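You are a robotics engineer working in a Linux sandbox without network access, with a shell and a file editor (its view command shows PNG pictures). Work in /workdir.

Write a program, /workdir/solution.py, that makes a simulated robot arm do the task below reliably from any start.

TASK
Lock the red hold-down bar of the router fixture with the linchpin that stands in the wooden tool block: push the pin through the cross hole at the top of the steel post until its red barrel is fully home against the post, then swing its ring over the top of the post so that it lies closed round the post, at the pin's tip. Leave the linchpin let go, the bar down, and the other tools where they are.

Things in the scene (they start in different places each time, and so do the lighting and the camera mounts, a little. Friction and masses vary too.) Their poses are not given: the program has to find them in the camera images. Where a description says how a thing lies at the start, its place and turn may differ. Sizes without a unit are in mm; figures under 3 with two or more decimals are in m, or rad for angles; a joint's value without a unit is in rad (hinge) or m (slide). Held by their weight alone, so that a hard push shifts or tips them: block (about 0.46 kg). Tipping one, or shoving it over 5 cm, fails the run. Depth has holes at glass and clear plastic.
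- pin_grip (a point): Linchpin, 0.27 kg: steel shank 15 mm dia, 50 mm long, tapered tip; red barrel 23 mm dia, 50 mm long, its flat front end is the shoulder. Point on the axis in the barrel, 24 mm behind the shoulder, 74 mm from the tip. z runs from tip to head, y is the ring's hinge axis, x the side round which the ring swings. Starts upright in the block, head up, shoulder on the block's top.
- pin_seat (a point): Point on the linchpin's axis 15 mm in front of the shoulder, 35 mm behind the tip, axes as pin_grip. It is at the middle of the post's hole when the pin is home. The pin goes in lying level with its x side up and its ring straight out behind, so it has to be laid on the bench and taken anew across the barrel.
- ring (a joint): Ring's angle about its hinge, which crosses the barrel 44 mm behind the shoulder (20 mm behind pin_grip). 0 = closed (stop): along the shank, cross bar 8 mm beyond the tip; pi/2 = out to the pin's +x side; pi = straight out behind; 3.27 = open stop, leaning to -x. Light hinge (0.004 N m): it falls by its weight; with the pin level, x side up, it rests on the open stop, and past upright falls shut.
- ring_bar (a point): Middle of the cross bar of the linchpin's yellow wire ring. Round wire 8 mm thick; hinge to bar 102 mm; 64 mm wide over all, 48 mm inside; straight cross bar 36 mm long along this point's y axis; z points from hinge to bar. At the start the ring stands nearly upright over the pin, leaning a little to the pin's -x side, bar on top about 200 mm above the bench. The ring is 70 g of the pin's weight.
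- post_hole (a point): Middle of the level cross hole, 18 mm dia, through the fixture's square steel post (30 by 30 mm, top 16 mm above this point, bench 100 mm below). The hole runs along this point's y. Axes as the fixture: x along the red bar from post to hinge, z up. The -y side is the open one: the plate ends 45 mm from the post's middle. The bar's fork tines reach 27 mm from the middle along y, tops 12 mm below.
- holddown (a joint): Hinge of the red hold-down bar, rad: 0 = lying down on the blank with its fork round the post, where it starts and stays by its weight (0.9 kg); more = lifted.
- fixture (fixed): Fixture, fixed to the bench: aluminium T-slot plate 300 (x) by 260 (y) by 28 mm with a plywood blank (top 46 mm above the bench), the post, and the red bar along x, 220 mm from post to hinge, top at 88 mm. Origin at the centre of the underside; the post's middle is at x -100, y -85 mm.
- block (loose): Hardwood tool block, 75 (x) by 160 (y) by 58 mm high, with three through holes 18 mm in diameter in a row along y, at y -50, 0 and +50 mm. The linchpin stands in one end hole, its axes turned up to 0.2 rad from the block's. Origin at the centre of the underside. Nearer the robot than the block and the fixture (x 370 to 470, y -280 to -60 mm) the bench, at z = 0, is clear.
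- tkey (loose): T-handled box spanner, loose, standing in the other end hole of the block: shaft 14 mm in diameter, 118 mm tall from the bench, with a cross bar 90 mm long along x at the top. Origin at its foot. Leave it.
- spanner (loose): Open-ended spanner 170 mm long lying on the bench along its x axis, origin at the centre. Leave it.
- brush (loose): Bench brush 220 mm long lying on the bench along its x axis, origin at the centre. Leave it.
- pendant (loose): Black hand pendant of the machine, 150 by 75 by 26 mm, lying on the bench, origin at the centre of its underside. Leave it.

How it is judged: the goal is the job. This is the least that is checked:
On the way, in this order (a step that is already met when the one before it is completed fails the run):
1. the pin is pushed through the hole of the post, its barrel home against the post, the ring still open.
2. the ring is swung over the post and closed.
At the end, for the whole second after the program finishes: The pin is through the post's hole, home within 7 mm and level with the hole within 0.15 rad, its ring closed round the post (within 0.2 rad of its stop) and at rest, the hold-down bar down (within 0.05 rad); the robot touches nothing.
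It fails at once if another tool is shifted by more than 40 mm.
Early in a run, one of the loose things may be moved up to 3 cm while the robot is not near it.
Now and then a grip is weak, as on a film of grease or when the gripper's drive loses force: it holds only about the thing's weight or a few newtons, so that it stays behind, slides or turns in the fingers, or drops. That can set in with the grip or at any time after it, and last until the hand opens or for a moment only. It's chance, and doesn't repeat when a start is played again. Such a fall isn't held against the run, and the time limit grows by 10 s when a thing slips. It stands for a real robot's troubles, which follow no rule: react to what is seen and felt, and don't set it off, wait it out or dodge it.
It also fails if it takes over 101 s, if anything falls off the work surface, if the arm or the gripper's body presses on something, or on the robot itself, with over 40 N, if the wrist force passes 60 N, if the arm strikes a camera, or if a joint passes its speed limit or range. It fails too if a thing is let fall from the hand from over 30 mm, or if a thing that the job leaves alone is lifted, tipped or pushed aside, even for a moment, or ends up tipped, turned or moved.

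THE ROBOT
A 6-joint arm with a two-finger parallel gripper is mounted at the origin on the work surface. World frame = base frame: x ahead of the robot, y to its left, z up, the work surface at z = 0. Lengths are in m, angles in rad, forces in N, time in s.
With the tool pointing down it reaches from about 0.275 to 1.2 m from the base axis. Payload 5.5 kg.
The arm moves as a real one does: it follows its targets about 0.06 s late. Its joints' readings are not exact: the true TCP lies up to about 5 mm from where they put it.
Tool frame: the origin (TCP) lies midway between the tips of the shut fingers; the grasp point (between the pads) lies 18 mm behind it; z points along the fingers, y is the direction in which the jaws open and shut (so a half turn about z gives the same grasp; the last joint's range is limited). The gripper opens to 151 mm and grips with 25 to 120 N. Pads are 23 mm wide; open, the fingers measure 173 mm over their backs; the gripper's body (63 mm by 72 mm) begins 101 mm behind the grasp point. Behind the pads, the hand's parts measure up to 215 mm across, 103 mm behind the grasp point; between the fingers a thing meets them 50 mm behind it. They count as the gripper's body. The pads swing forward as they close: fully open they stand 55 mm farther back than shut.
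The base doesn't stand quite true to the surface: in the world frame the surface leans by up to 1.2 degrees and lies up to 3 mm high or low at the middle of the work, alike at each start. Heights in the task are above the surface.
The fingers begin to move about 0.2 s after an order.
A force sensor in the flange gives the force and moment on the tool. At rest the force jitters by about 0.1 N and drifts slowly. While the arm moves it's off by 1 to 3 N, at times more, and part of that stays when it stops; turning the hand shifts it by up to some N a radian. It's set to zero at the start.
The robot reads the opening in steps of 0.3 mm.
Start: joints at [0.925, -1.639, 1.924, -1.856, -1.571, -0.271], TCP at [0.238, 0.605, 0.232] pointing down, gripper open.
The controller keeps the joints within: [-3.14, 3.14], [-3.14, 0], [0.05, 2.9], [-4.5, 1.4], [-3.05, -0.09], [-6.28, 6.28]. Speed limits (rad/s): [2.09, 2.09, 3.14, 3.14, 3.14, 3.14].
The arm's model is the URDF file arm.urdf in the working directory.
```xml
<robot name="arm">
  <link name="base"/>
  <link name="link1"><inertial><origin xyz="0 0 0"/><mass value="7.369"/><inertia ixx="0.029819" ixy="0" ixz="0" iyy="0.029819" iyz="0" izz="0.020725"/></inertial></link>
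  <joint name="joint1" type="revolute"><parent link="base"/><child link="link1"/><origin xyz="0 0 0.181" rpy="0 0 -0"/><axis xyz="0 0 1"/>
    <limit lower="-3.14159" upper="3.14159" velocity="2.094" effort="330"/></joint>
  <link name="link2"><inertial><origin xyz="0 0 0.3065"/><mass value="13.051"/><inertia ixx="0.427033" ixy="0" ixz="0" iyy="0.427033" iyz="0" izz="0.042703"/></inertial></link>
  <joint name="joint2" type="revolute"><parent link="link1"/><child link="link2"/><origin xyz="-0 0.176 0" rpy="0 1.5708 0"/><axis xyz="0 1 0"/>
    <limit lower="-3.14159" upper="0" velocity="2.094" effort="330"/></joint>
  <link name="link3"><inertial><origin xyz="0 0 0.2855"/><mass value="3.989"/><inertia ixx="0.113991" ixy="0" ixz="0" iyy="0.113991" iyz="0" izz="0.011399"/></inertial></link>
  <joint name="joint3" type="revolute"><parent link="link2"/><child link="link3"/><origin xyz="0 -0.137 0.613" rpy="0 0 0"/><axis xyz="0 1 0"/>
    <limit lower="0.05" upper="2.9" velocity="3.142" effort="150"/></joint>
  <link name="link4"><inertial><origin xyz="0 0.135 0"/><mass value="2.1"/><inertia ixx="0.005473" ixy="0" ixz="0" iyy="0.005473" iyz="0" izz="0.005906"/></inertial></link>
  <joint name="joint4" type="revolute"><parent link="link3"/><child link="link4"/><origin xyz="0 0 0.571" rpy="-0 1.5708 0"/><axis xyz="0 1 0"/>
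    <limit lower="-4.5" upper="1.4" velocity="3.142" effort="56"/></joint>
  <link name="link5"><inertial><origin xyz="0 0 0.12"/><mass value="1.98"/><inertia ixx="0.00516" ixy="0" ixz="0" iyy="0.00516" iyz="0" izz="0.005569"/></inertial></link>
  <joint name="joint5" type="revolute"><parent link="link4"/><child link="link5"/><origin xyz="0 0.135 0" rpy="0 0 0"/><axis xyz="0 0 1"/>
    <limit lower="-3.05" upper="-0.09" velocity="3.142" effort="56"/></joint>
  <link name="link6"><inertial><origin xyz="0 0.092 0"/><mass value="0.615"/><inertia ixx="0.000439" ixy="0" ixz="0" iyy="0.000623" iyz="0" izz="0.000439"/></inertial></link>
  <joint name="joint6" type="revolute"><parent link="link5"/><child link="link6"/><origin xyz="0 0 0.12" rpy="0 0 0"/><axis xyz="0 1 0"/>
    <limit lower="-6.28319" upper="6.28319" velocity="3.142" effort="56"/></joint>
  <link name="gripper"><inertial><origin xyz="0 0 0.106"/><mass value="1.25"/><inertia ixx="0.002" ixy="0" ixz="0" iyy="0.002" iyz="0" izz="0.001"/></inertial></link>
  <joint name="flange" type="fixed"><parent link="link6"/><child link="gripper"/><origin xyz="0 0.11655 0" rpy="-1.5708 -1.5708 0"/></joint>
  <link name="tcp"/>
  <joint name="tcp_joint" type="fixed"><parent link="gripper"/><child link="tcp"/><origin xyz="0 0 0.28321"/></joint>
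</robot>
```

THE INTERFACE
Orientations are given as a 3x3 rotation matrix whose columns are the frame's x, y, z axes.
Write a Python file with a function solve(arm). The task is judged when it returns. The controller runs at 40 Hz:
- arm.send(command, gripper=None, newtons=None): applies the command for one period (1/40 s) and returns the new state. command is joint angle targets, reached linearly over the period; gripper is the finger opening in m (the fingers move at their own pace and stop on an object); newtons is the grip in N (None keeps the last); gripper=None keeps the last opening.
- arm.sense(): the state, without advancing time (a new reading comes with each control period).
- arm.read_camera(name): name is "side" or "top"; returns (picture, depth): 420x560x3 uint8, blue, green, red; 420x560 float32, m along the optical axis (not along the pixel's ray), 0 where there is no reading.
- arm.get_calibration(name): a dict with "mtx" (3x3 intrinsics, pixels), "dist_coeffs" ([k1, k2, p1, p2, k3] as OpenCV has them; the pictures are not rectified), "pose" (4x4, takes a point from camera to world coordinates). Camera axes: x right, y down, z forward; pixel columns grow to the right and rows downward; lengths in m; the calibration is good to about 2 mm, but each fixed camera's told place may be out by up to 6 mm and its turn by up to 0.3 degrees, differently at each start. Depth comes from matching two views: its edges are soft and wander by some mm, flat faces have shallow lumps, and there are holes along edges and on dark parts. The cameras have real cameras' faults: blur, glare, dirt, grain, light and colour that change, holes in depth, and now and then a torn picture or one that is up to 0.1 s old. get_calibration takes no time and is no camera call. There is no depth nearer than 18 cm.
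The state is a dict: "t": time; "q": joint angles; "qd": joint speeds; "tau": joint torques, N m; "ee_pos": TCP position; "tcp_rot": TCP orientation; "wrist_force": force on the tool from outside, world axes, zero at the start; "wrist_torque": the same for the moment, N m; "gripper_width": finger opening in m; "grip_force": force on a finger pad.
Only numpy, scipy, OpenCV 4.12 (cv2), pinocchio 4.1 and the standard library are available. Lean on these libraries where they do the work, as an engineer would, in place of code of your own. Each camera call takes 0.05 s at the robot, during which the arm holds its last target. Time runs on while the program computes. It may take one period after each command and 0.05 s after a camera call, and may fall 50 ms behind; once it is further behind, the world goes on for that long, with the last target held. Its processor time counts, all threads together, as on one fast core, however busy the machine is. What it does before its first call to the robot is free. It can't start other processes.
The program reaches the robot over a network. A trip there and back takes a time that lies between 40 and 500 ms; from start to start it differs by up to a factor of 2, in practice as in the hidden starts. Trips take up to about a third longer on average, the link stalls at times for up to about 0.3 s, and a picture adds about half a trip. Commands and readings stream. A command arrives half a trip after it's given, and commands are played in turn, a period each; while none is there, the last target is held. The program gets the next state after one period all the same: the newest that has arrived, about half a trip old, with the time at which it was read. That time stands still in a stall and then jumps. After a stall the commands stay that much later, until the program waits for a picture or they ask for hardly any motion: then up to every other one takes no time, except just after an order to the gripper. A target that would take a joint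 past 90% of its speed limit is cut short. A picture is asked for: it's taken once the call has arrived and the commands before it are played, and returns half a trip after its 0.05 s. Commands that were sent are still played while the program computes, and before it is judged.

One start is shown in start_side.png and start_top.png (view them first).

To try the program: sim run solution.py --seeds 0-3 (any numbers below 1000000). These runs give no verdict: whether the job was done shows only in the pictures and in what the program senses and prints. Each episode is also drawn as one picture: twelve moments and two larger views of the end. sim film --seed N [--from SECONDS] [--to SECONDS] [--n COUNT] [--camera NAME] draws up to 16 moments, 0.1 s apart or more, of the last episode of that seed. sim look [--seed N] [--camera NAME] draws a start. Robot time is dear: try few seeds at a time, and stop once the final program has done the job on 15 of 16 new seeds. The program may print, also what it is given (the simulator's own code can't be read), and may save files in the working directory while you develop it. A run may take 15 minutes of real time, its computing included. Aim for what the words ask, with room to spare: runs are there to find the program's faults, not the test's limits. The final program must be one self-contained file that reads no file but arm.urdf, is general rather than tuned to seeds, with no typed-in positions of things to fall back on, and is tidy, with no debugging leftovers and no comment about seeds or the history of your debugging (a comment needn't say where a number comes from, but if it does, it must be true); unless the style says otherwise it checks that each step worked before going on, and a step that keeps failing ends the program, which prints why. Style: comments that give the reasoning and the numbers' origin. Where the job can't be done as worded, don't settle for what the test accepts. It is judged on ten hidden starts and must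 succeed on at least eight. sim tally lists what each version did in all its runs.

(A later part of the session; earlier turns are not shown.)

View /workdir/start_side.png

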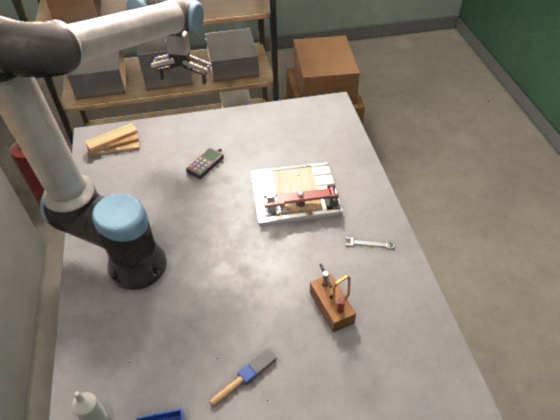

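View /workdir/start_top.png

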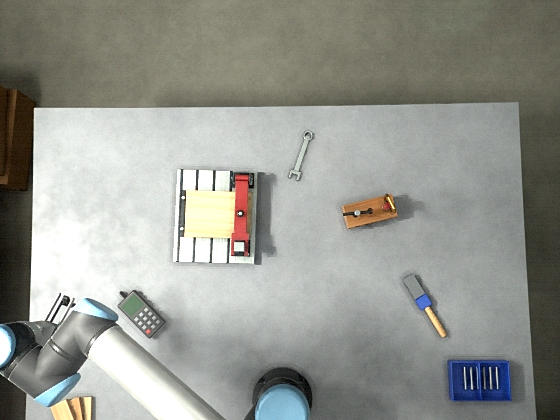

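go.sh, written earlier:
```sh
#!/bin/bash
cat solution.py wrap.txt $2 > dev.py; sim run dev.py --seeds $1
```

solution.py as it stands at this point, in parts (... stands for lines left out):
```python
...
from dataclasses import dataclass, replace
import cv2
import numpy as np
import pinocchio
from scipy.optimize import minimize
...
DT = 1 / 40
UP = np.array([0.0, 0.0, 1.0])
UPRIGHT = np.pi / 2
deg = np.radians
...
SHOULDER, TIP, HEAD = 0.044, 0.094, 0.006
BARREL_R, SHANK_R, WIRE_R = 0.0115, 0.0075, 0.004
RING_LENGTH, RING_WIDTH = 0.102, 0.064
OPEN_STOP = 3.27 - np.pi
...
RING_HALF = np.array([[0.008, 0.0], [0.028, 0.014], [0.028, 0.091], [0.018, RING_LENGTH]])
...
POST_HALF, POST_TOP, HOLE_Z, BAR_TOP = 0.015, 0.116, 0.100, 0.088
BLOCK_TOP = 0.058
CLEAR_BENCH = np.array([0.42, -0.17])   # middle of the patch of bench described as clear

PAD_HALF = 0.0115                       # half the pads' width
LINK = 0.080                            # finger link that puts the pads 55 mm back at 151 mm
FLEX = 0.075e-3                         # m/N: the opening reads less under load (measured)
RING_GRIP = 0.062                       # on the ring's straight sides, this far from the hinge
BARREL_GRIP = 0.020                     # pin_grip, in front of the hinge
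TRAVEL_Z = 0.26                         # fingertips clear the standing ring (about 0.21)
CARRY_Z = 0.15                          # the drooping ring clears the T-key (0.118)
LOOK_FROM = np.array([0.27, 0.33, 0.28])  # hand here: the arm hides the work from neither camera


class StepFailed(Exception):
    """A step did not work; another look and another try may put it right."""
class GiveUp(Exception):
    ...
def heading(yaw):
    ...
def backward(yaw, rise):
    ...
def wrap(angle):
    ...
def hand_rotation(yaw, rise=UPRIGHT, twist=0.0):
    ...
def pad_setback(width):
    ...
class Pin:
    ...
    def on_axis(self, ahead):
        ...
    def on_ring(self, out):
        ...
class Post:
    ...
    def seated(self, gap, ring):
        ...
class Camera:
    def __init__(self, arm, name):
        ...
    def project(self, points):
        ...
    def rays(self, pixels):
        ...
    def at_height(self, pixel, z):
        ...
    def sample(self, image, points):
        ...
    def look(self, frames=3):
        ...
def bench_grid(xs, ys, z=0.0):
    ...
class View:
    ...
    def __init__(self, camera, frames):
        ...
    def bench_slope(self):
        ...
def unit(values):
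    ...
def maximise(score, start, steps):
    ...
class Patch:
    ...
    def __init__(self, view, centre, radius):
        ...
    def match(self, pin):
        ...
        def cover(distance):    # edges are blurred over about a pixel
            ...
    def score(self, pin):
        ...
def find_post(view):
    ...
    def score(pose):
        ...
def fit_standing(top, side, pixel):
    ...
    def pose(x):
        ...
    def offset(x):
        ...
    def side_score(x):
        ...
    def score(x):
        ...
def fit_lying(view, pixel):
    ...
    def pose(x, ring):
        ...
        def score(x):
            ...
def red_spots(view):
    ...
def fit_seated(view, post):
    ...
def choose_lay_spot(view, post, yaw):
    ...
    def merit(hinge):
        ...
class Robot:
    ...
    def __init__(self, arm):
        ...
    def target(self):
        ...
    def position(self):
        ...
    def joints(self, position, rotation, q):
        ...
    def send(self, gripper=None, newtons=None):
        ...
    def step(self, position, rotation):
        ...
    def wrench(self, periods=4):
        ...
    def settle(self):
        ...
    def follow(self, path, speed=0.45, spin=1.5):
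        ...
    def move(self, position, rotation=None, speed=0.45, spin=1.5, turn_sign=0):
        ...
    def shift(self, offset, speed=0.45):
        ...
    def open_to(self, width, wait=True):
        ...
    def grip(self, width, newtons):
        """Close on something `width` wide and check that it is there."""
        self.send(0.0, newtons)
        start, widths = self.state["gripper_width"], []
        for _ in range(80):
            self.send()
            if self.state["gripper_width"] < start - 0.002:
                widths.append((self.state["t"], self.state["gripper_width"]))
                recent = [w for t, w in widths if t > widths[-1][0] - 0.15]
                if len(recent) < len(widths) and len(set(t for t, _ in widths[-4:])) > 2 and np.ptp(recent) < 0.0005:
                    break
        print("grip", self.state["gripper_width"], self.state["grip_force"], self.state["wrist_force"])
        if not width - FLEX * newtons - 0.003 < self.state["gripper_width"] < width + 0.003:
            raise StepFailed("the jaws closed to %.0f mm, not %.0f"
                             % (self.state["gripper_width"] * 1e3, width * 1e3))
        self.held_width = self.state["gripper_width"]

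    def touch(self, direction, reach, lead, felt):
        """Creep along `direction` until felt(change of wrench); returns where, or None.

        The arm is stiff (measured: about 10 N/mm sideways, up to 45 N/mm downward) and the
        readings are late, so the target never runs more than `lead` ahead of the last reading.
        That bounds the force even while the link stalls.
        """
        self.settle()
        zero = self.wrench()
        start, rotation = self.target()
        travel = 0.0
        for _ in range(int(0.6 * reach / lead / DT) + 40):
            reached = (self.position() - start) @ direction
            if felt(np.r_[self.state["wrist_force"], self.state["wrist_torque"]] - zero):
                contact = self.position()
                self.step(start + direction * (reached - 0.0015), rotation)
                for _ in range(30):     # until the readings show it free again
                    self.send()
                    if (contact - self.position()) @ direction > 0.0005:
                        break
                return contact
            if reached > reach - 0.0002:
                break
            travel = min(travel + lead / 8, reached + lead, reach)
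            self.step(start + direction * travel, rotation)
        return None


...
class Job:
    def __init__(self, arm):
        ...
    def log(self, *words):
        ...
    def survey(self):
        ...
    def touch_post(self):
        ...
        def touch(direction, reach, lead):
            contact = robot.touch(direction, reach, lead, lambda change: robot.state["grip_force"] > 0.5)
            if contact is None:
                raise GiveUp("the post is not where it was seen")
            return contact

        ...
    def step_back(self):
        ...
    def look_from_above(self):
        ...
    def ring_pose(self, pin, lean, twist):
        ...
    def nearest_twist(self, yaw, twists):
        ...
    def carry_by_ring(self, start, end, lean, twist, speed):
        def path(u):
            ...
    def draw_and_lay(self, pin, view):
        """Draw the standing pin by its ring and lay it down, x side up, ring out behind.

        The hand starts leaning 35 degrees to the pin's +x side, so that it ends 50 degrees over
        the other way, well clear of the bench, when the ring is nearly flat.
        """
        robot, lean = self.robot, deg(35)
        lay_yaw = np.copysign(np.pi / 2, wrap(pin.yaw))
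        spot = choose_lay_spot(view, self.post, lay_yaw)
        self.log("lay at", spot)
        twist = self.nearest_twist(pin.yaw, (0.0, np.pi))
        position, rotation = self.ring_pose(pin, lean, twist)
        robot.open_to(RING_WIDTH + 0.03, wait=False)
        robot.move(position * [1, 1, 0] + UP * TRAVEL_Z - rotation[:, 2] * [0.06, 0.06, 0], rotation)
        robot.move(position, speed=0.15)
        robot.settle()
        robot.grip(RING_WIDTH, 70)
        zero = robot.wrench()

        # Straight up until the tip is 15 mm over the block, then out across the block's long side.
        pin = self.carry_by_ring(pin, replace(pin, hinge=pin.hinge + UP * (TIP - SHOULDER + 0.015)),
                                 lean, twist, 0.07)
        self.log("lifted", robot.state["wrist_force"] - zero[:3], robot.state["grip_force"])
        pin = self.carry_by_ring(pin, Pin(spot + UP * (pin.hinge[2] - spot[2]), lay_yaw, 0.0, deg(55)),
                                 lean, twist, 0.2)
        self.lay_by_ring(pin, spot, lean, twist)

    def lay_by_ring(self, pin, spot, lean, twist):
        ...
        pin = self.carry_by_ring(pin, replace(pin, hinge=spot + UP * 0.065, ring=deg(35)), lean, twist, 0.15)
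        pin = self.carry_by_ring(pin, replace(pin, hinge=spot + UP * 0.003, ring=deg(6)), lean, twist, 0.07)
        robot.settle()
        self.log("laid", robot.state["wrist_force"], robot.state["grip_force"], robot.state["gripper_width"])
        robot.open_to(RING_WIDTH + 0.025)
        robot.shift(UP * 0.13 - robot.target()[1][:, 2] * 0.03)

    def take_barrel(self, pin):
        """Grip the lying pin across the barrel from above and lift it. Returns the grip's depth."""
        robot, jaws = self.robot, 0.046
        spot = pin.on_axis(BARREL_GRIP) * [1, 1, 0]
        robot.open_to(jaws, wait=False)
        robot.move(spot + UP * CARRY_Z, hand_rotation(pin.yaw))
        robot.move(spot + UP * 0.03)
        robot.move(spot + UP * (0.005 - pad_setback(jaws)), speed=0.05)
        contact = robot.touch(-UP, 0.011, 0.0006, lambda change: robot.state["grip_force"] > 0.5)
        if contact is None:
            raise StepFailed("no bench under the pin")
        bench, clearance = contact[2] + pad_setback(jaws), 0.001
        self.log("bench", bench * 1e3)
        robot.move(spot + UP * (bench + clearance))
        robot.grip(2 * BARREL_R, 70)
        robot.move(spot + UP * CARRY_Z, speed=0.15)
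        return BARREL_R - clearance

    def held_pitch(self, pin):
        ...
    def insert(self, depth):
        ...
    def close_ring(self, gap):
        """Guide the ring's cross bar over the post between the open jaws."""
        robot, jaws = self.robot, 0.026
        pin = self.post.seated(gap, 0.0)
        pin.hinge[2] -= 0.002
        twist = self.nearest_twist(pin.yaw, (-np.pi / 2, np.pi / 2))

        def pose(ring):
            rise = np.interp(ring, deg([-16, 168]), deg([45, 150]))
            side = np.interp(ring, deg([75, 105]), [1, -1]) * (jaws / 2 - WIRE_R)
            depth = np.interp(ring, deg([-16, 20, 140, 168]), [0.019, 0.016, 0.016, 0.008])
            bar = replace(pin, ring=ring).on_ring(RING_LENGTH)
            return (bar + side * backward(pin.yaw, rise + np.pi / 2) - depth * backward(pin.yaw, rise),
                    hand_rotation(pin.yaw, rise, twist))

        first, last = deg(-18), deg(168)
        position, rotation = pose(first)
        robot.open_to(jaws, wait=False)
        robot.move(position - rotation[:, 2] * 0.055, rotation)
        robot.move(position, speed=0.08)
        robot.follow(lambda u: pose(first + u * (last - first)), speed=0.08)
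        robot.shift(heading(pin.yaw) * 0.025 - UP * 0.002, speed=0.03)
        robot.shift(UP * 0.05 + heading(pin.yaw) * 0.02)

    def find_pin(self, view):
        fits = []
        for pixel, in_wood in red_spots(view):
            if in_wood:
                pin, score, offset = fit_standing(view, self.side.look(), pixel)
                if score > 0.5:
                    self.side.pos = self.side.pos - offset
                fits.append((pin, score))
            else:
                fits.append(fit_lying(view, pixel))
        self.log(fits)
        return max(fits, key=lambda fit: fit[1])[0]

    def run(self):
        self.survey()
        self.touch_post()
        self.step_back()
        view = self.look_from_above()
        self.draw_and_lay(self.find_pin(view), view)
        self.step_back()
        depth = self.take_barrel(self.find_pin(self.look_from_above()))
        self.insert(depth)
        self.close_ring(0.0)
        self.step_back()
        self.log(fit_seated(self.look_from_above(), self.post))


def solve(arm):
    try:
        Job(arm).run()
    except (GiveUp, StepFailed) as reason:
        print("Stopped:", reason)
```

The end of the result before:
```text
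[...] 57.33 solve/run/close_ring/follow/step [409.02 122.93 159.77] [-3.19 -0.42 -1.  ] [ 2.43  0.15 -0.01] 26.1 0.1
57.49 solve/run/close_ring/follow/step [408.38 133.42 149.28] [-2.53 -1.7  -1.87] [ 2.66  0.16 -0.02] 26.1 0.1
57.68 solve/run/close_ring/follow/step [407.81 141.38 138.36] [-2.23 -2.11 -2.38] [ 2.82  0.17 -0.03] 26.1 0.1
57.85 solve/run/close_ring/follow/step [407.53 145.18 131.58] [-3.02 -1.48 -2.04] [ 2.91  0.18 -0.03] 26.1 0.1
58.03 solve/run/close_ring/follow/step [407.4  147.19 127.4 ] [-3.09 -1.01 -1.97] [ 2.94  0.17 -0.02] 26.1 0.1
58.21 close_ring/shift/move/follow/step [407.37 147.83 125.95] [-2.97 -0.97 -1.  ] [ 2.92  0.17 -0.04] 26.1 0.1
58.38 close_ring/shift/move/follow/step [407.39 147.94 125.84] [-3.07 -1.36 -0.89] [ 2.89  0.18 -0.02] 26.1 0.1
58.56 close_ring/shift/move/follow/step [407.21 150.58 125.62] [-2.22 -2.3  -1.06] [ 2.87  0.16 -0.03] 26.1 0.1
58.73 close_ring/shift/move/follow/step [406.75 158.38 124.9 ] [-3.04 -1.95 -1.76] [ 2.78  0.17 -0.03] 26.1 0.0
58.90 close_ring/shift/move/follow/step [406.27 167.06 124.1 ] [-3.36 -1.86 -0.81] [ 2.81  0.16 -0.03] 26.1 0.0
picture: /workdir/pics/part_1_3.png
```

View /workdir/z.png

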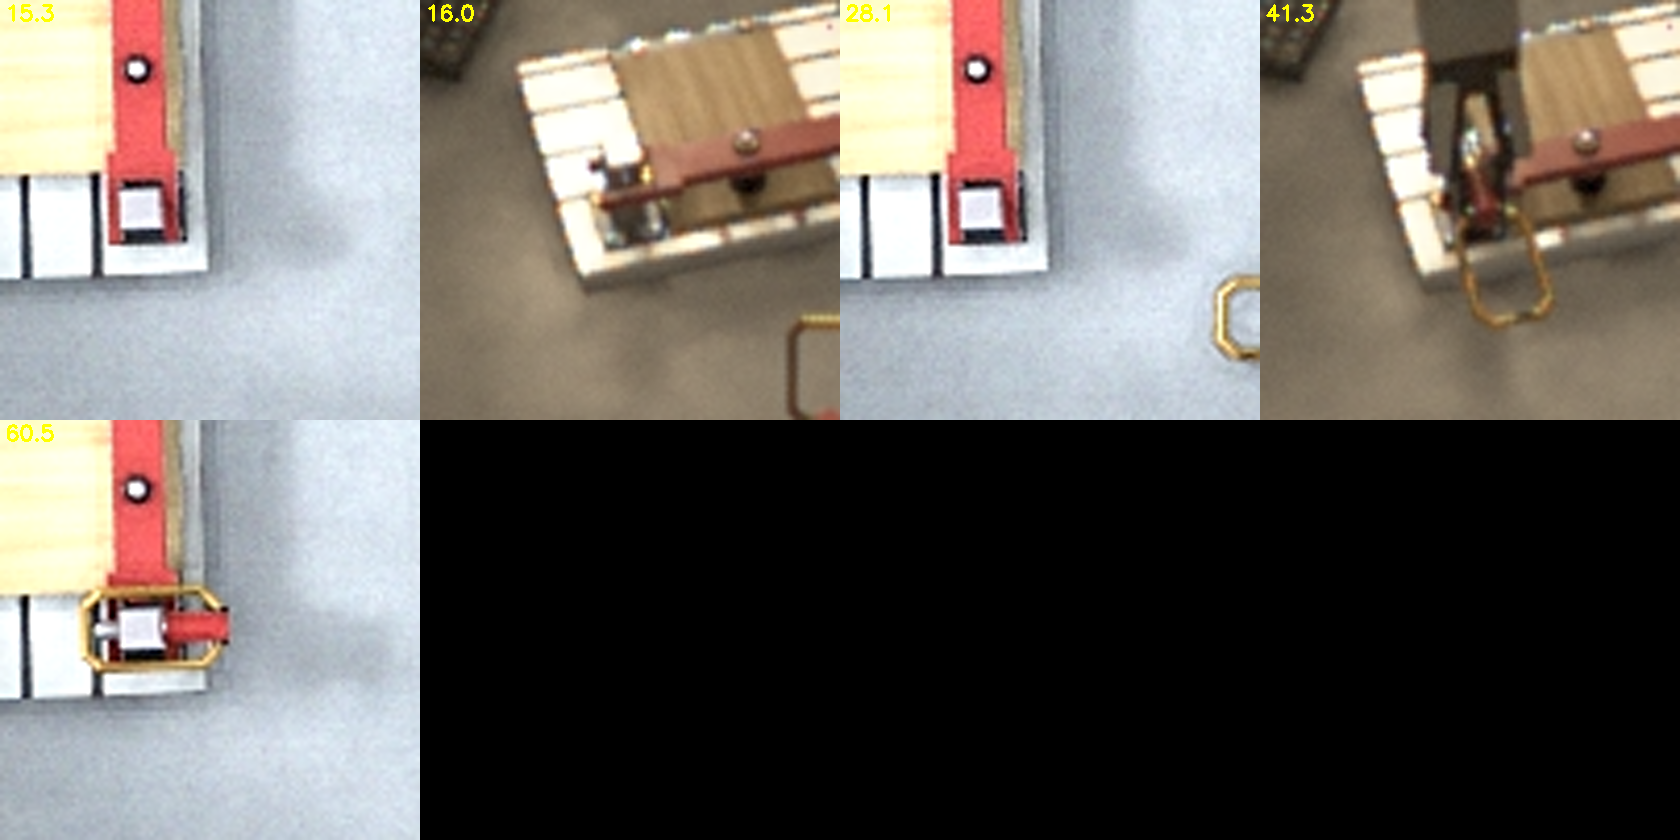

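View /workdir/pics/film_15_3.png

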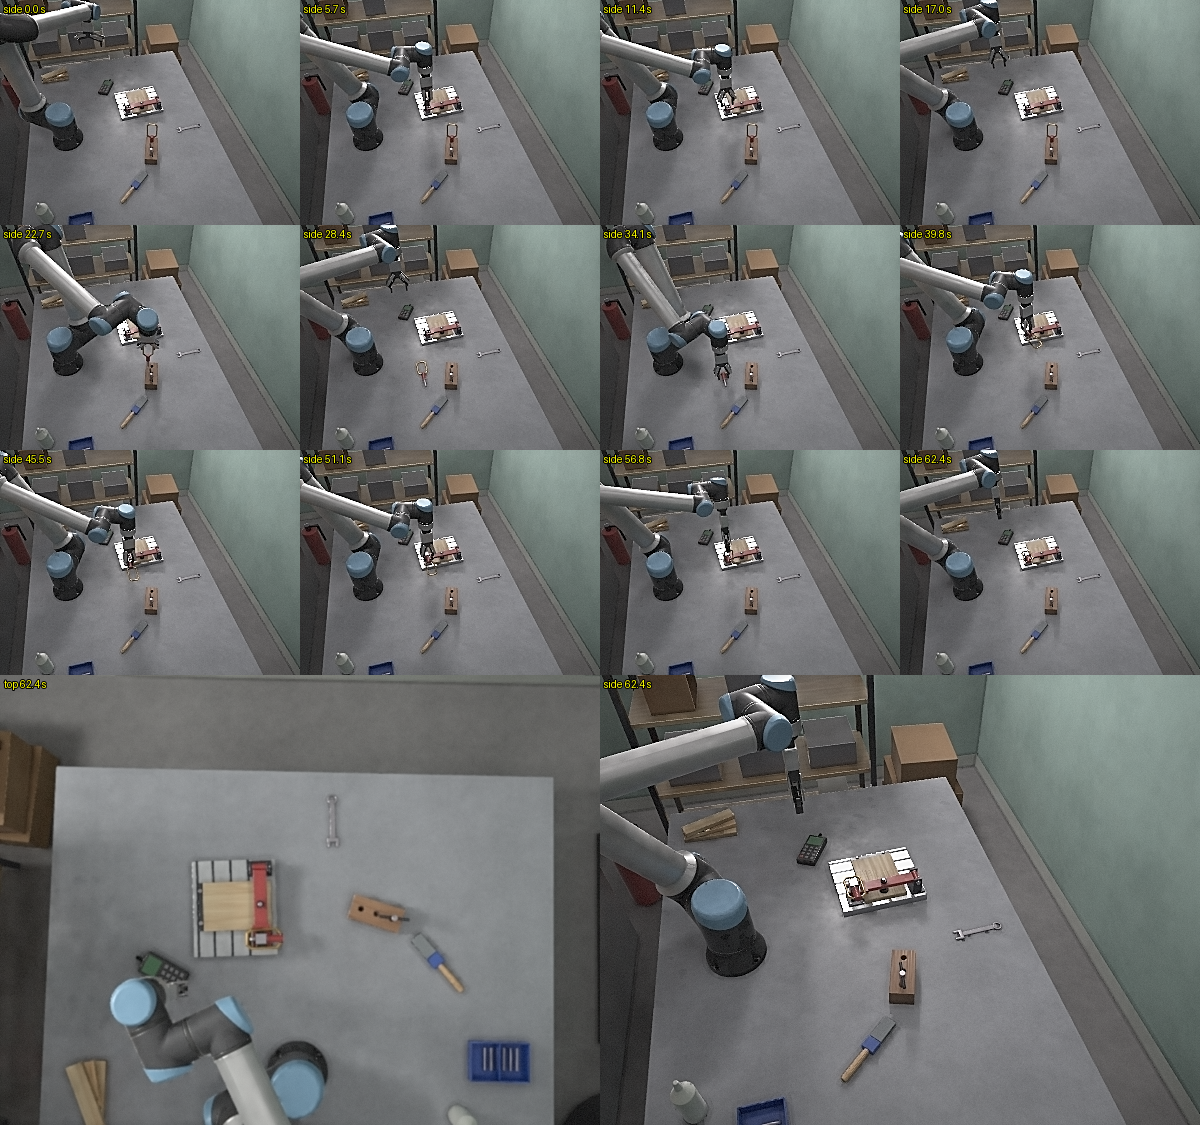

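```bash
cd /workdir; python3 - <<'E'
s=open('solution.py').read()
s=s.replace('''        print("grip", self.state["gripper_width"], self.state["grip_force"], self.state["wrist_force"])\n''','')
a=s.index("    def take_barrel");b=s.index("def solve")
s=s[:a]+'''    def barrel_pose(self, pin):
        """TCP pose for holding the barrel, the fingertips 1 mm short of its underside."""
        rotation = hand_rotation(pin.yaw, pin.rise + UPRIGHT)
        return pin.on_axis(BARREL_GRIP) + rotation[:, 2] * BARREL_DEPTH, rotation

    def take_barrel(self, pin):
        """Grip the lying pin across the barrel from above, and lift it."""
        robot, jaws = self.robot, 0.046
        position, rotation = self.barrel_pose(pin)
        spot = position * [1, 1, 0]
        robot.open_to(jaws, wait=False)
        robot.move(spot + UP * CARRY_Z, rotation, spin=2.0)
        robot.move(spot + UP * 0.03)
        # Feel for the bench, so that the pads reach as far round the barrel as they can.
        robot.move(spot + UP * (0.004 - pad_setback(jaws)), speed=0.05)
        contact = robot.touch(-UP, 0.010, 0.0006, robot.finger_touches)
        if contact is None:
            raise StepFailed("no bench under the pin")
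        self.log("bench", (contact[2] + pad_setback(jaws)) * 1e3)
        robot.move(position + UP * (contact[2] + pad_setback(jaws)))
        robot.grip(2 * BARREL_R, 70)
        robot.move(spot + UP * CARRY_Z, speed=0.15)

    def held_ring(self, pin):
        """The ring's rise in the side view, with the barrel gripped as for `pin`."""
        patch = Patch(self.side.look(), pin.on_ring(0.04), 0.13)
        shifts = [self.side.rot[:, :2] @ [u, v] for u in (-0.004, 0, 0.004) for v in (-0.004, 0, 0.004)]

        def match(ring):
            hinge = pin.on_axis(BARREL_GRIP) + BARREL_GRIP * backward(pin.yaw, ring + OPEN_STOP)
            return max(patch.match(Pin(hinge + shift, pin.yaw, 0.0, ring))[1] for shift in shifts)

        ring = max(np.arange(-1.63, 0.4, 0.1), key=match)
        self.log("held ring", ring, match(ring))
        return ring

    def gauge_shank(self):
        """Bring the pin over the post and touch the post's top with the shank.

        Returns how much higher than planned the hand must be for the tip to meet the hole.
        """
        robot = self.robot
        pin = self.post.seated(0.025, -OPEN_STOP)
        pin.hinge[2] = POST_TOP + SHANK_R
        position, rotation = self.barrel_pose(pin)
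        robot.move(position * [1, 1, 0] + UP * CARRY_Z, rotation, speed=0.2, spin=1.3, turn_sign=-1)
        if self.held_ring(replace(pin, hinge=pin.hinge + UP * (CARRY_Z - position[2]))) < -0.6:
            raise StepFailed("the ring hangs down")
        robot.move(position + UP * 0.005, speed=0.06)
        contact = robot.touch(-UP, 0.009, 0.001,
                              lambda change: change[2] > 1.8 and np.linalg.norm(change[3:]) > 0.08)
        if contact is None:
            raise StepFailed("the pin has turned in the fingers")
        self.log("gauge", (contact - position) * 1e3)
        robot.shift(UP * 0.002)
        return contact[2] - position[2]

    def push_home(self, home):
        """Push the held pin along the hole to the TCP position `home`, yielding sideways.

        Returns True if the shoulder was felt against the post, False if the pin gave way in the
        fingers instead.
        """
        robot, ahead = self.robot, heading(self.post.yaw)
        robot.settle()
        zero = robot.wrench()[:3]
        start, rotation = robot.target()
        travel, aside = (start - home) @ ahead, np.zeros(3)
        for _ in range(4):
            for _ in range(400):
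                force = robot.state["wrist_force"] - zero
                reached, push = (robot.position() - home) @ ahead, -force @ ahead
                if push > 9 or reached > 0.008:
                    break
                # Yield to side forces beyond the sensor's 3 N of error, slowly: they are read late.
                sideways = force + push * ahead
                aside += sideways * max(0.0, 1 - 3 / (np.linalg.norm(sideways) + 1e-9)) * 4e-6
                travel = min(travel + 0.0003, reached + 0.0025)
                robot.step(home + ahead * travel + aside, rotation)
            self.log("pushed", reached * 1e3, force, aside * 1e3)
            if reached > -0.006:
                robot.step(home + ahead * (reached - 0.0005) + aside, rotation)
                return push > 9
            if reached < -0.02:
                break
            # The barrel has caught on the fork's tine, which it clears by only 0.5 mm: go higher.
            travel, aside = reached - 0.003, aside + UP * 0.0008
            robot.move(home + ahead * travel + aside)
            robot.settle()
        robot.move(home - ahead * APPROACH + aside, speed=0.05)
        raise StepFailed("the pin stuck %.0f mm short of home" % (-reached * 1e3))

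    def insert(self):
        robot, ahead = self.robot, heading(self.post.yaw)
        # Half a millimetre high, to clear the tine; the shank has 1.5 mm of play in the hole.
        home = self.barrel_pose(self.post.seated(0.0, 0.0))[0] + UP * (self.gauge_shank() + 0.0005)
        robot.shift(-ahead * (APPROACH - 0.025))
        robot.move(home - ahead * APPROACH)
        felt_home = self.push_home(home)
        robot.open_to(0.04)
        robot.shift(UP * 0.05)
        return felt_home

    def put_back(self):
        """Lay the pin down again from the barrel grip, moving forward so that the ring trails."""
        robot = self.robot
        spot = self.barrel_pose(Pin(self.lay_spot, np.pi / 2, 0.0, 0.0))
        robot.move(robot.target()[0] * [1, 1, 0] + UP * CARRY_Z)
        robot.move(spot[0] * [1, 1, 0] + UP * CARRY_Z - heading(np.pi / 2) * 0.08, spot[1], speed=0.2)
        robot.move(spot[0] + UP * 0.016 + heading(np.pi / 2) * 0.04, speed=0.1)

    def close_ring(self, gap):
'''+s[s.index('        """Guide the ring\'s cross bar'):s.index("    def find_pin")]+'''    def find_pin(self, view):
        fits = []
        for pixel, in_wood in red_spots(view):
            if in_wood:
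                pin, score, offset = fit_standing(view, self.side.look(), pixel)
                if score > 0.5:
                    self.side.pos = self.side.pos - offset
                fits.append((pin, score))
            else:
                fits.append(fit_lying(view, pixel))
        pin, score = max(fits, key=lambda fit: fit[1], default=(None, 0))
        self.log(pin, np.round([f[1] for f in fits], 2))
        if score < 0.5:
            raise StepFailed("the pin is not to be seen")
        return pin

    def advance(self):
        """Look, and do the step that the pin's state calls for. Returns True when all is done."""
        self.step_back()
        view = self.look_from_above()
        gap, ring, match = fit_seated(view, self.post)
        self.log("seated?", gap * 1e3, ring, match)
        if match.min() > 0.45:
            if ring > 2.5:
                return True
            self.robot.move(self.post.hole + UP * 0.08)
            self.close_ring(gap)
            return False
        pin = self.find_pin(view)
        if pin.rise == UPRIGHT:
            self.draw_and_lay(pin, view)
        elif pin.ring > UPRIGHT:
            raise GiveUp("closed")
        else:
            self.take_barrel(pin)
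            try:
                felt_home = self.insert()
            except StepFailed:
                if self.robot.held_width:
                    self.put_back()
                raise
            if felt_home:
                self.close_ring(0.0)
        return False

    def run(self):
        self.survey()
        self.touch_post()
        for _ in range(8):
            try:
                if self.advance():
                    self.log("done")
                    return
            except StepFailed as reason:
                self.log("FAILED", reason)
                self.robot.open_to(self.robot.state["gripper_width"] + 0.02)
        raise GiveUp("too many")


'''+s[b:]
s=s.replace('''TRAVEL_Z = 0.26''','''BARREL_DEPTH = BARREL_R - 0.001         # fingertips past the pin's axis
APPROACH = TIP - SHOULDER + 0.008       # this far short of home the tip is clear of the post
TRAVEL_Z = 0.26''')
s=s.replace('''    def touch(self, direction, reach, lead, felt):''','''    def finger_touches(self, _change):
        return self.state["grip_force"] > 0.5       # reads zero while the fingers are free

    def touch(self, direction, reach, lead, felt):''')
s=s.replace('''lead, lambda change: robot.state["grip_force"] > 0.5)
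            if''','''lead, robot.finger_touches)
            if''')
s=s.replace("        spot = choose_lay_spot(view","        self.lay_spot = spot = choose_lay_spot(view")
s=s.replace("robot.grip(RING_WIDTH, 70)","robot.grip(RING_WIDTH, 40)").replace("(TIP - SHOULDER + 0.015)","(TIP - SHOULDER + 0.03)")
s=s.replace("        self.lay_by_ring(pin, spot, lean, twist)","        self.log('tilted', robot.state['wrist_torque'])\n        self.lay_by_ring(pin, spot, lean, twist)")
open('solution.py','w').write(s)
E
./go.sh 0-2;./go.sh 4-7
```

```text
seed 0: ran (55.59 s, 1.18 s of it while the program computed)
  peaks (forces smoothed over 0.04 s; joint_speed as a share of its limit): {'wrist_N': 23.72, 'joint_speed': 0.74}
  printed:
    LOG data/r_2412066695.pkl
      0.7 s: post seen Post(hole=array([0.488, 0.228, 0.1  ]), yaw=1.2379863152458093) [-0.008 -0.007]
     10.4 s: post felt [-8.049 -2.075  0.   ] [0.05  0.047 8.147]
     11.9 s: seated? 7.876564025878905 1.8649606029179433 [0.062 0.005]
     12.7 s: Pin(hinge=array([ 0.593, -0.091,  0.102]), yaw=-1.594193563948493, rise=1.5707963267948966, ring=1.4881991810305686) [0.72]
     12.7 s: lay at [ 0.42  -0.17   0.011]
     17.8 s: lifted [ 0.316 -0.18  -8.403] 43.084206419516704
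     18.7 s: tilted [ 0.095  0.588 -0.014]
     20.9 s: laid [-4.229 -3.499 -7.405] 43.24621813830163 0.06206
     23.9 s: seated? -4.947980880737305 1.8713289062168934 [0.039 0.014]
     25.7 s: Pin(hinge=array([ 0.416, -0.167,  0.011]), yaw=-1.558515322345314, rise=0.0, ring=-0.07) [0.19 0.22 0.93]
     31.2 s: bench 0.19290947016056997
     37.1 s: held ring -0.22999999999999865 0.7469816262374542
     39.2 s: gauge [-0.17   0.005  0.102]
     45.9 s: pushed 1.6043841770774407 [ -4.235 -10.204   2.998] [0. 0. 0.]
     48.9 s: FAILED a pose is out of the arm's reach
     49.8 s: FAILED a pose is out of the arm's reach
     50.2 s: FAILED a pose is out of the arm's reach
     50.7 s: FAILED a pose is out of the arm's reach
     51.1 s: FAILED a pose is out of the arm's reach
     51.6 s: FAILED a pose is out of the arm's reach
     52.2 s: FAILED a pose is out of the arm's reach
    Stopped: too many
seed 1: ran (57.83 s, 0.82 s of it while the program computed)
  peaks (forces smoothed over 0.04 s; joint_speed as a share of its limit): {'wrist_N': 22.86, 'joint_speed': 0.74}
  printed:
    LOG data/r_2412066898.pkl
      0.9 s: post seen Post(hole=array([0.416, 0.135, 0.1  ]), yaw=1.8915116108898617) [-0.006 -0.008]
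     11.4 s: post felt [  3.859 -13.018   0.   ] [0.034 0.045 6.854]
     13.1 s: seated? -14.576241545379162 2.5061099516825673 [0.114 0.065]
     14.1 s: Pin(hinge=array([ 0.464, -0.311,  0.102]), yaw=-1.6133562542409416, rise=1.5707963267948966, ring=1.473611110794984) [0.73 0.31]
     14.1 s: lay at [ 0.29  -0.17   0.011]
     20.3 s: lifted [ 1.403  0.258 -9.954] 43.182225823402405
     21.5 s: tilted [ 0.425  0.265 -0.047]
     24.6 s: laid [1.199 6.961 4.905] 43.29304575920105 0.06177
     27.8 s: seated? -14.683204650878906 2.504840303458452 [0.098 0.059]
     28.0 s: Pin(hinge=array([ 0.289, -0.167,  0.011]), yaw=-1.573699019009781, rise=0.0, ring=-0.07) [0.92 0.34]
     33.9 s: bench -0.6440574295440444
     39.5 s: held ring -0.22999999999999865 0.4020310353297447
     41.8 s: gauge [-0.21   0.059  0.467]
     48.2 s: pushed 1.4544156126768466 [ 3.829 -9.812 -1.153] [0. 0. 0.]
     51.0 s: FAILED a pose is out of the arm's reach
     52.0 s: FAILED a pose is out of the arm's reach
     52.5 s: FAILED a pose is out of the arm's reach
     52.9 s: FAILED a pose is out of the arm's reach
     53.4 s: FAILED a pose is out of the arm's reach
     53.9 s: FAILED a pose is out of the arm's reach
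     54.4 s: FAILED a pose is out of the arm's reach
    Stopped: too many
seed 2: ran (58.18 s, 1.0 s of it while the program computed)
  peaks (forces smoothed over 0.04 s; joint_speed as a share of its limit): {'wrist_N': 20.65, 'joint_speed': 0.74}
  printed:
    LOG data/r_2412066800.pkl
      0.6 s: post seen Post(hole=array([0.48 , 0.152, 0.1  ]), yaw=1.2889947042610919) [-0.001 -0.008]
     10.1 s: post felt [-11.361  -1.255   0.   ] [0.006 0.039 5.083]
     11.6 s: seated? 1.131338119506836 1.5636916130771294 [0.061 0.08 ]
     12.4 s: Pin(hinge=array([ 0.621, -0.174,  0.102]), yaw=-2.131847622569353, rise=1.5707963267948966, ring=1.474787758046611) [0.65]
     12.4 s: lay at [ 0.42  -0.17   0.011]
     17.8 s: lifted [ 0.813 -1.233 -8.53 ] 43.04975515580736
     18.8 s: tilted [0.174 0.427 0.005]
     21.1 s: laid [ 0.049  2.019 -1.241] 43.45853691600496 0.06206
     24.1 s: seated? 13.568851470947266 2.1763345350805348 [0.072 0.043]
     25.0 s: Pin(hinge=array([ 0.416, -0.168,  0.011]), yaw=-1.5879747935791295, rise=0.0, ring=-0.07) [0.28 0.84]
     30.0 s: bench 0.23707951112248185
     35.7 s: held ring -0.32999999999999874 0.6733171582193053
     38.0 s: gauge [ 0.797 -0.154  5.602]
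     43.6 s: pushed -9.03483251736574 [-3.866 -9.506  7.876] [-0.001  0.     0.421]
     44.5 s: pushed -8.759753298860991 [-3.829 -9.668  3.179] [-0.001  0.     1.221]
     46.2 s: pushed 2.360650892552862 [ -4.369 -10.883   5.564] [-0.002  0.001  2.032]
     56.8 s: seated? 3.4908180236816406 3.0795383055978496 [0.788 0.699]
     56.8 s: done
seed 0 drawn, picture: /workdir/pics/film_18_0.png
seed 1 drawn, picture: /workdir/pics/film_18_1.png
seed 2 drawn, picture: /workdir/pics/film_18_2.png
3 run
seed 4: ran (60.35 s, 0.63 s of it while the program computed)
  peaks (forces smoothed over 0.04 s; joint_speed as a share of its limit): {'wrist_N': 24.18, 'joint_speed': 0.74}
  printed:
    LOG data/r_2478145482.pkl
      1.0 s: post seen Post(hole=array([0.435, 0.19 , 0.1  ]), yaw=1.2707041092151599) [-0.007 -0.008]
     13.8 s: post felt [ 1.433 -0.325  0.   ] [0.042 0.049 7.478]
     15.6 s: seated? 0.9301705360412598 1.8420285026219227 [0.228 0.016]
     16.6 s: Pin(hinge=array([ 0.511, -0.269,  0.102]), yaw=-1.8673932822598651, rise=1.5707963267948966, ring=1.436920493632513) [0.72]
     16.6 s: lay at [ 0.37  -0.14   0.011]
     22.7 s: lifted [ 1.157 -0.235 -9.728] 42.971262706123525
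     23.7 s: tilted [ 0.4    0.234 -0.   ]
     25.9 s: laid [1.507 3.206 3.515] 42.93405229838754 0.06206
     29.1 s: seated? 0.8666505813598633 1.8410208026554922 [0.23  0.014]
     29.2 s: Pin(hinge=array([ 0.367, -0.138,  0.011]), yaw=-1.5388482763428342, rise=0.0, ring=-0.07) [0.92]
     34.7 s: bench -0.22194785709806927
     41.0 s: held ring -0.12999999999999856 0.42875648767762303
     43.2 s: gauge [-0.162  0.029  0.23 ]
     50.4 s: pushed 2.2553355744148607 [ -3.226 -10.773   0.639] [0. 0. 0.]
     53.4 s: FAILED a pose is out of the arm's reach
     54.4 s: FAILED a pose is out of the arm's reach
     54.9 s: FAILED a pose is out of the arm's reach
     55.4 s: FAILED a pose is out of the arm's reach
     55.9 s: FAILED a pose is out of the arm's reach
     56.4 s: FAILED a pose is out of the arm's reach
     56.9 s: FAILED a pose is out of the arm's reach
    Stopped: too many
seed 5: ran (59.28 s, 0.78 s of it while the program computed)
  peaks (forces smoothed over 0.04 s; joint_speed as a share of its limit): {'wrist_N': 21.14, 'joint_speed': 0.74}
  printed:
    LOG data/r_2478152057.pkl
      0.8 s: post seen Post(hole=array([0.492, 0.077, 0.1  ]), yaw=1.4217271253571964) [-0.004 -0.01 ]
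     12.2 s: post felt [-1.499 -0.136  0.   ] [0.022 0.058 6.622]
     13.9 s: seated? -14.221151351928711 3.5612275918298444 [-0.005  0.029]
     14.8 s: Pin(hinge=array([ 0.565, -0.293,  0.102]), yaw=-2.092042243969049, rise=1.5707963267948966, ring=1.4895633276550202) [0.71 0.34]
     14.8 s: lay at [ 0.39  -0.19   0.011]
     21.0 s: lifted [ 0.782 -0.855 -7.865] 43.21768328547478
     22.1 s: tilted [0.359 0.375 0.023]
     24.3 s: laid [-1.258  3.425 -2.145] 43.42921391129494 0.06177
     27.6 s: seated? -14.254822731018066 3.5662202318483076 [-0.005 -0.01 ]
     27.8 s: Pin(hinge=array([ 0.387, -0.187,  0.011]), yaw=-1.5628616472981018, rise=0.0, ring=-0.07) [0.93 0.33]
     33.2 s: bench -0.6611088195625971
     39.1 s: held ring -0.12999999999999856 0.7726064575719135
     41.3 s: gauge [-0.21   0.091  0.34 ]
     47.6 s: pushed 0.7683209887978711 [-1.886 -8.902  0.355] [0. 0. 0.]
     57.9 s: seated? 3.040542602539063 3.144257219629832 [0.814 0.754]
     57.9 s: done
seed 6: ran (62.58 s, 1.5 s of it while the program computed)
  peaks (forces smoothed over 0.04 s; joint_speed as a share of its limit): {'wrist_N': 22.95, 'joint_speed': 0.74}
  printed:
    LOG data/r_2478220922.pkl
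      0.8 s: post seen Post(hole=array([0.483, 0.112, 0.1  ]), yaw=1.4898886439206942) [-0.001 -0.013]
     12.8 s: post felt [-0.038  5.413  0.   ] [0.005 0.072 5.576]
     14.6 s: seated? 6.975638747215271 1.9405968109753469 [0.261 0.028]
     16.4 s: Pin(hinge=array([ 0.618, -0.194,  0.102]), yaw=-1.5663222154226528, rise=1.5707963267948966, ring=1.4968997195301177) [0.69 0.39]
     16.4 s: lay at [ 0.39  -0.16   0.011]
     22.3 s: lifted [ 1.211  0.229 -8.942] 43.07538072600437
     23.5 s: tilted [ 0.28   0.403 -0.027]
     25.7 s: laid [-2.144 -2.172 -3.759] 43.25314609690395 0.06206
     28.7 s: seated? 1.646852493286133 1.6044020622958794 [0.185 0.005]
     30.5 s: Pin(hinge=array([ 0.387, -0.16 ,  0.011]), yaw=-1.597114287875622, rise=0.0, ring=-0.07) [0.26 0.27 0.9 ]
     36.2 s: bench -1.5140626479991042
     42.0 s: held ring -0.12999999999999856 0.8049213155370221
     44.4 s: gauge [-0.147  0.051  0.331]
     50.9 s: pushed 2.113359921714041 [-1.    -9.532 -0.717] [0. 0. 0.]
     61.2 s: seated? 3.276020050048828 3.0954919417672833 [0.779 0.741]
     61.2 s: done
seed 7: ran (57.78 s, 0.67 s of it while the program computed)
  peaks (forces smoothed over 0.04 s; joint_speed as a share of its limit): {'wrist_N': 23.77, 'joint_speed': 0.74}
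  printed:
    LOG data/r_2478143505.pkl
      0.7 s: post seen Post(hole=array([0.376, 0.235, 0.1  ]), yaw=1.3776303652532187) [-0.002 -0.012]
     11.3 s: post felt [-3.423  2.192  0.   ] [0.009 0.068 5.861]
     12.9 s: seated? -14.880209803581238 1.7841109196331837 [0.218 0.022]
     13.8 s: Pin(hinge=array([ 0.471, -0.207,  0.102]), yaw=-1.3727328656334925, rise=1.5707963267948966, ring=1.4272386864583806) [0.71]
     13.8 s: lay at [ 0.29  -0.17   0.011]
     19.4 s: lifted [-0.29  -0.339 -9.145] 43.081154328465345
     20.3 s: tilted [ 0.386  0.472 -0.016]
     22.5 s: laid [-0.886  1.719 -3.055] 43.20401921060693 0.06206
     25.6 s: seated? -15.328754641115665 1.771950081051562 [0.211 0.012]
     25.7 s: Pin(hinge=array([ 0.29 , -0.17 ,  0.011]), yaw=-1.5595963248944325, rise=0.0, ring=-0.07) [0.92]
     31.9 s: bench -1.8538194647702808
     38.1 s: held ring -0.22999999999999865 0.6797186897563443
     40.2 s: gauge [-0.196  0.012  0.146]
     47.9 s: pushed 2.933429087852369 [ -2.209 -10.53    0.989] [0. 0. 0.]
     51.1 s: FAILED a pose is out of the arm's reach
     52.1 s: FAILED a pose is out of the arm's reach
     52.5 s: FAILED a pose is out of the arm's reach
     53.0 s: FAILED a pose is out of the arm's reach
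     53.4 s: FAILED a pose is out of the arm's reach
     53.9 s: FAILED a pose is out of the arm's reach
     54.4 s: FAILED a pose is out of the arm's reach
    Stopped: too many
seed 4 drawn, picture: /workdir/pics/film_22_4.png
seed 5 drawn, picture: /workdir/pics/film_22_5.png
seed 6 drawn, picture: /workdir/pics/film_22_6.png
seed 7 drawn, picture: /workdir/pics/film_22_7.png
4 run
```

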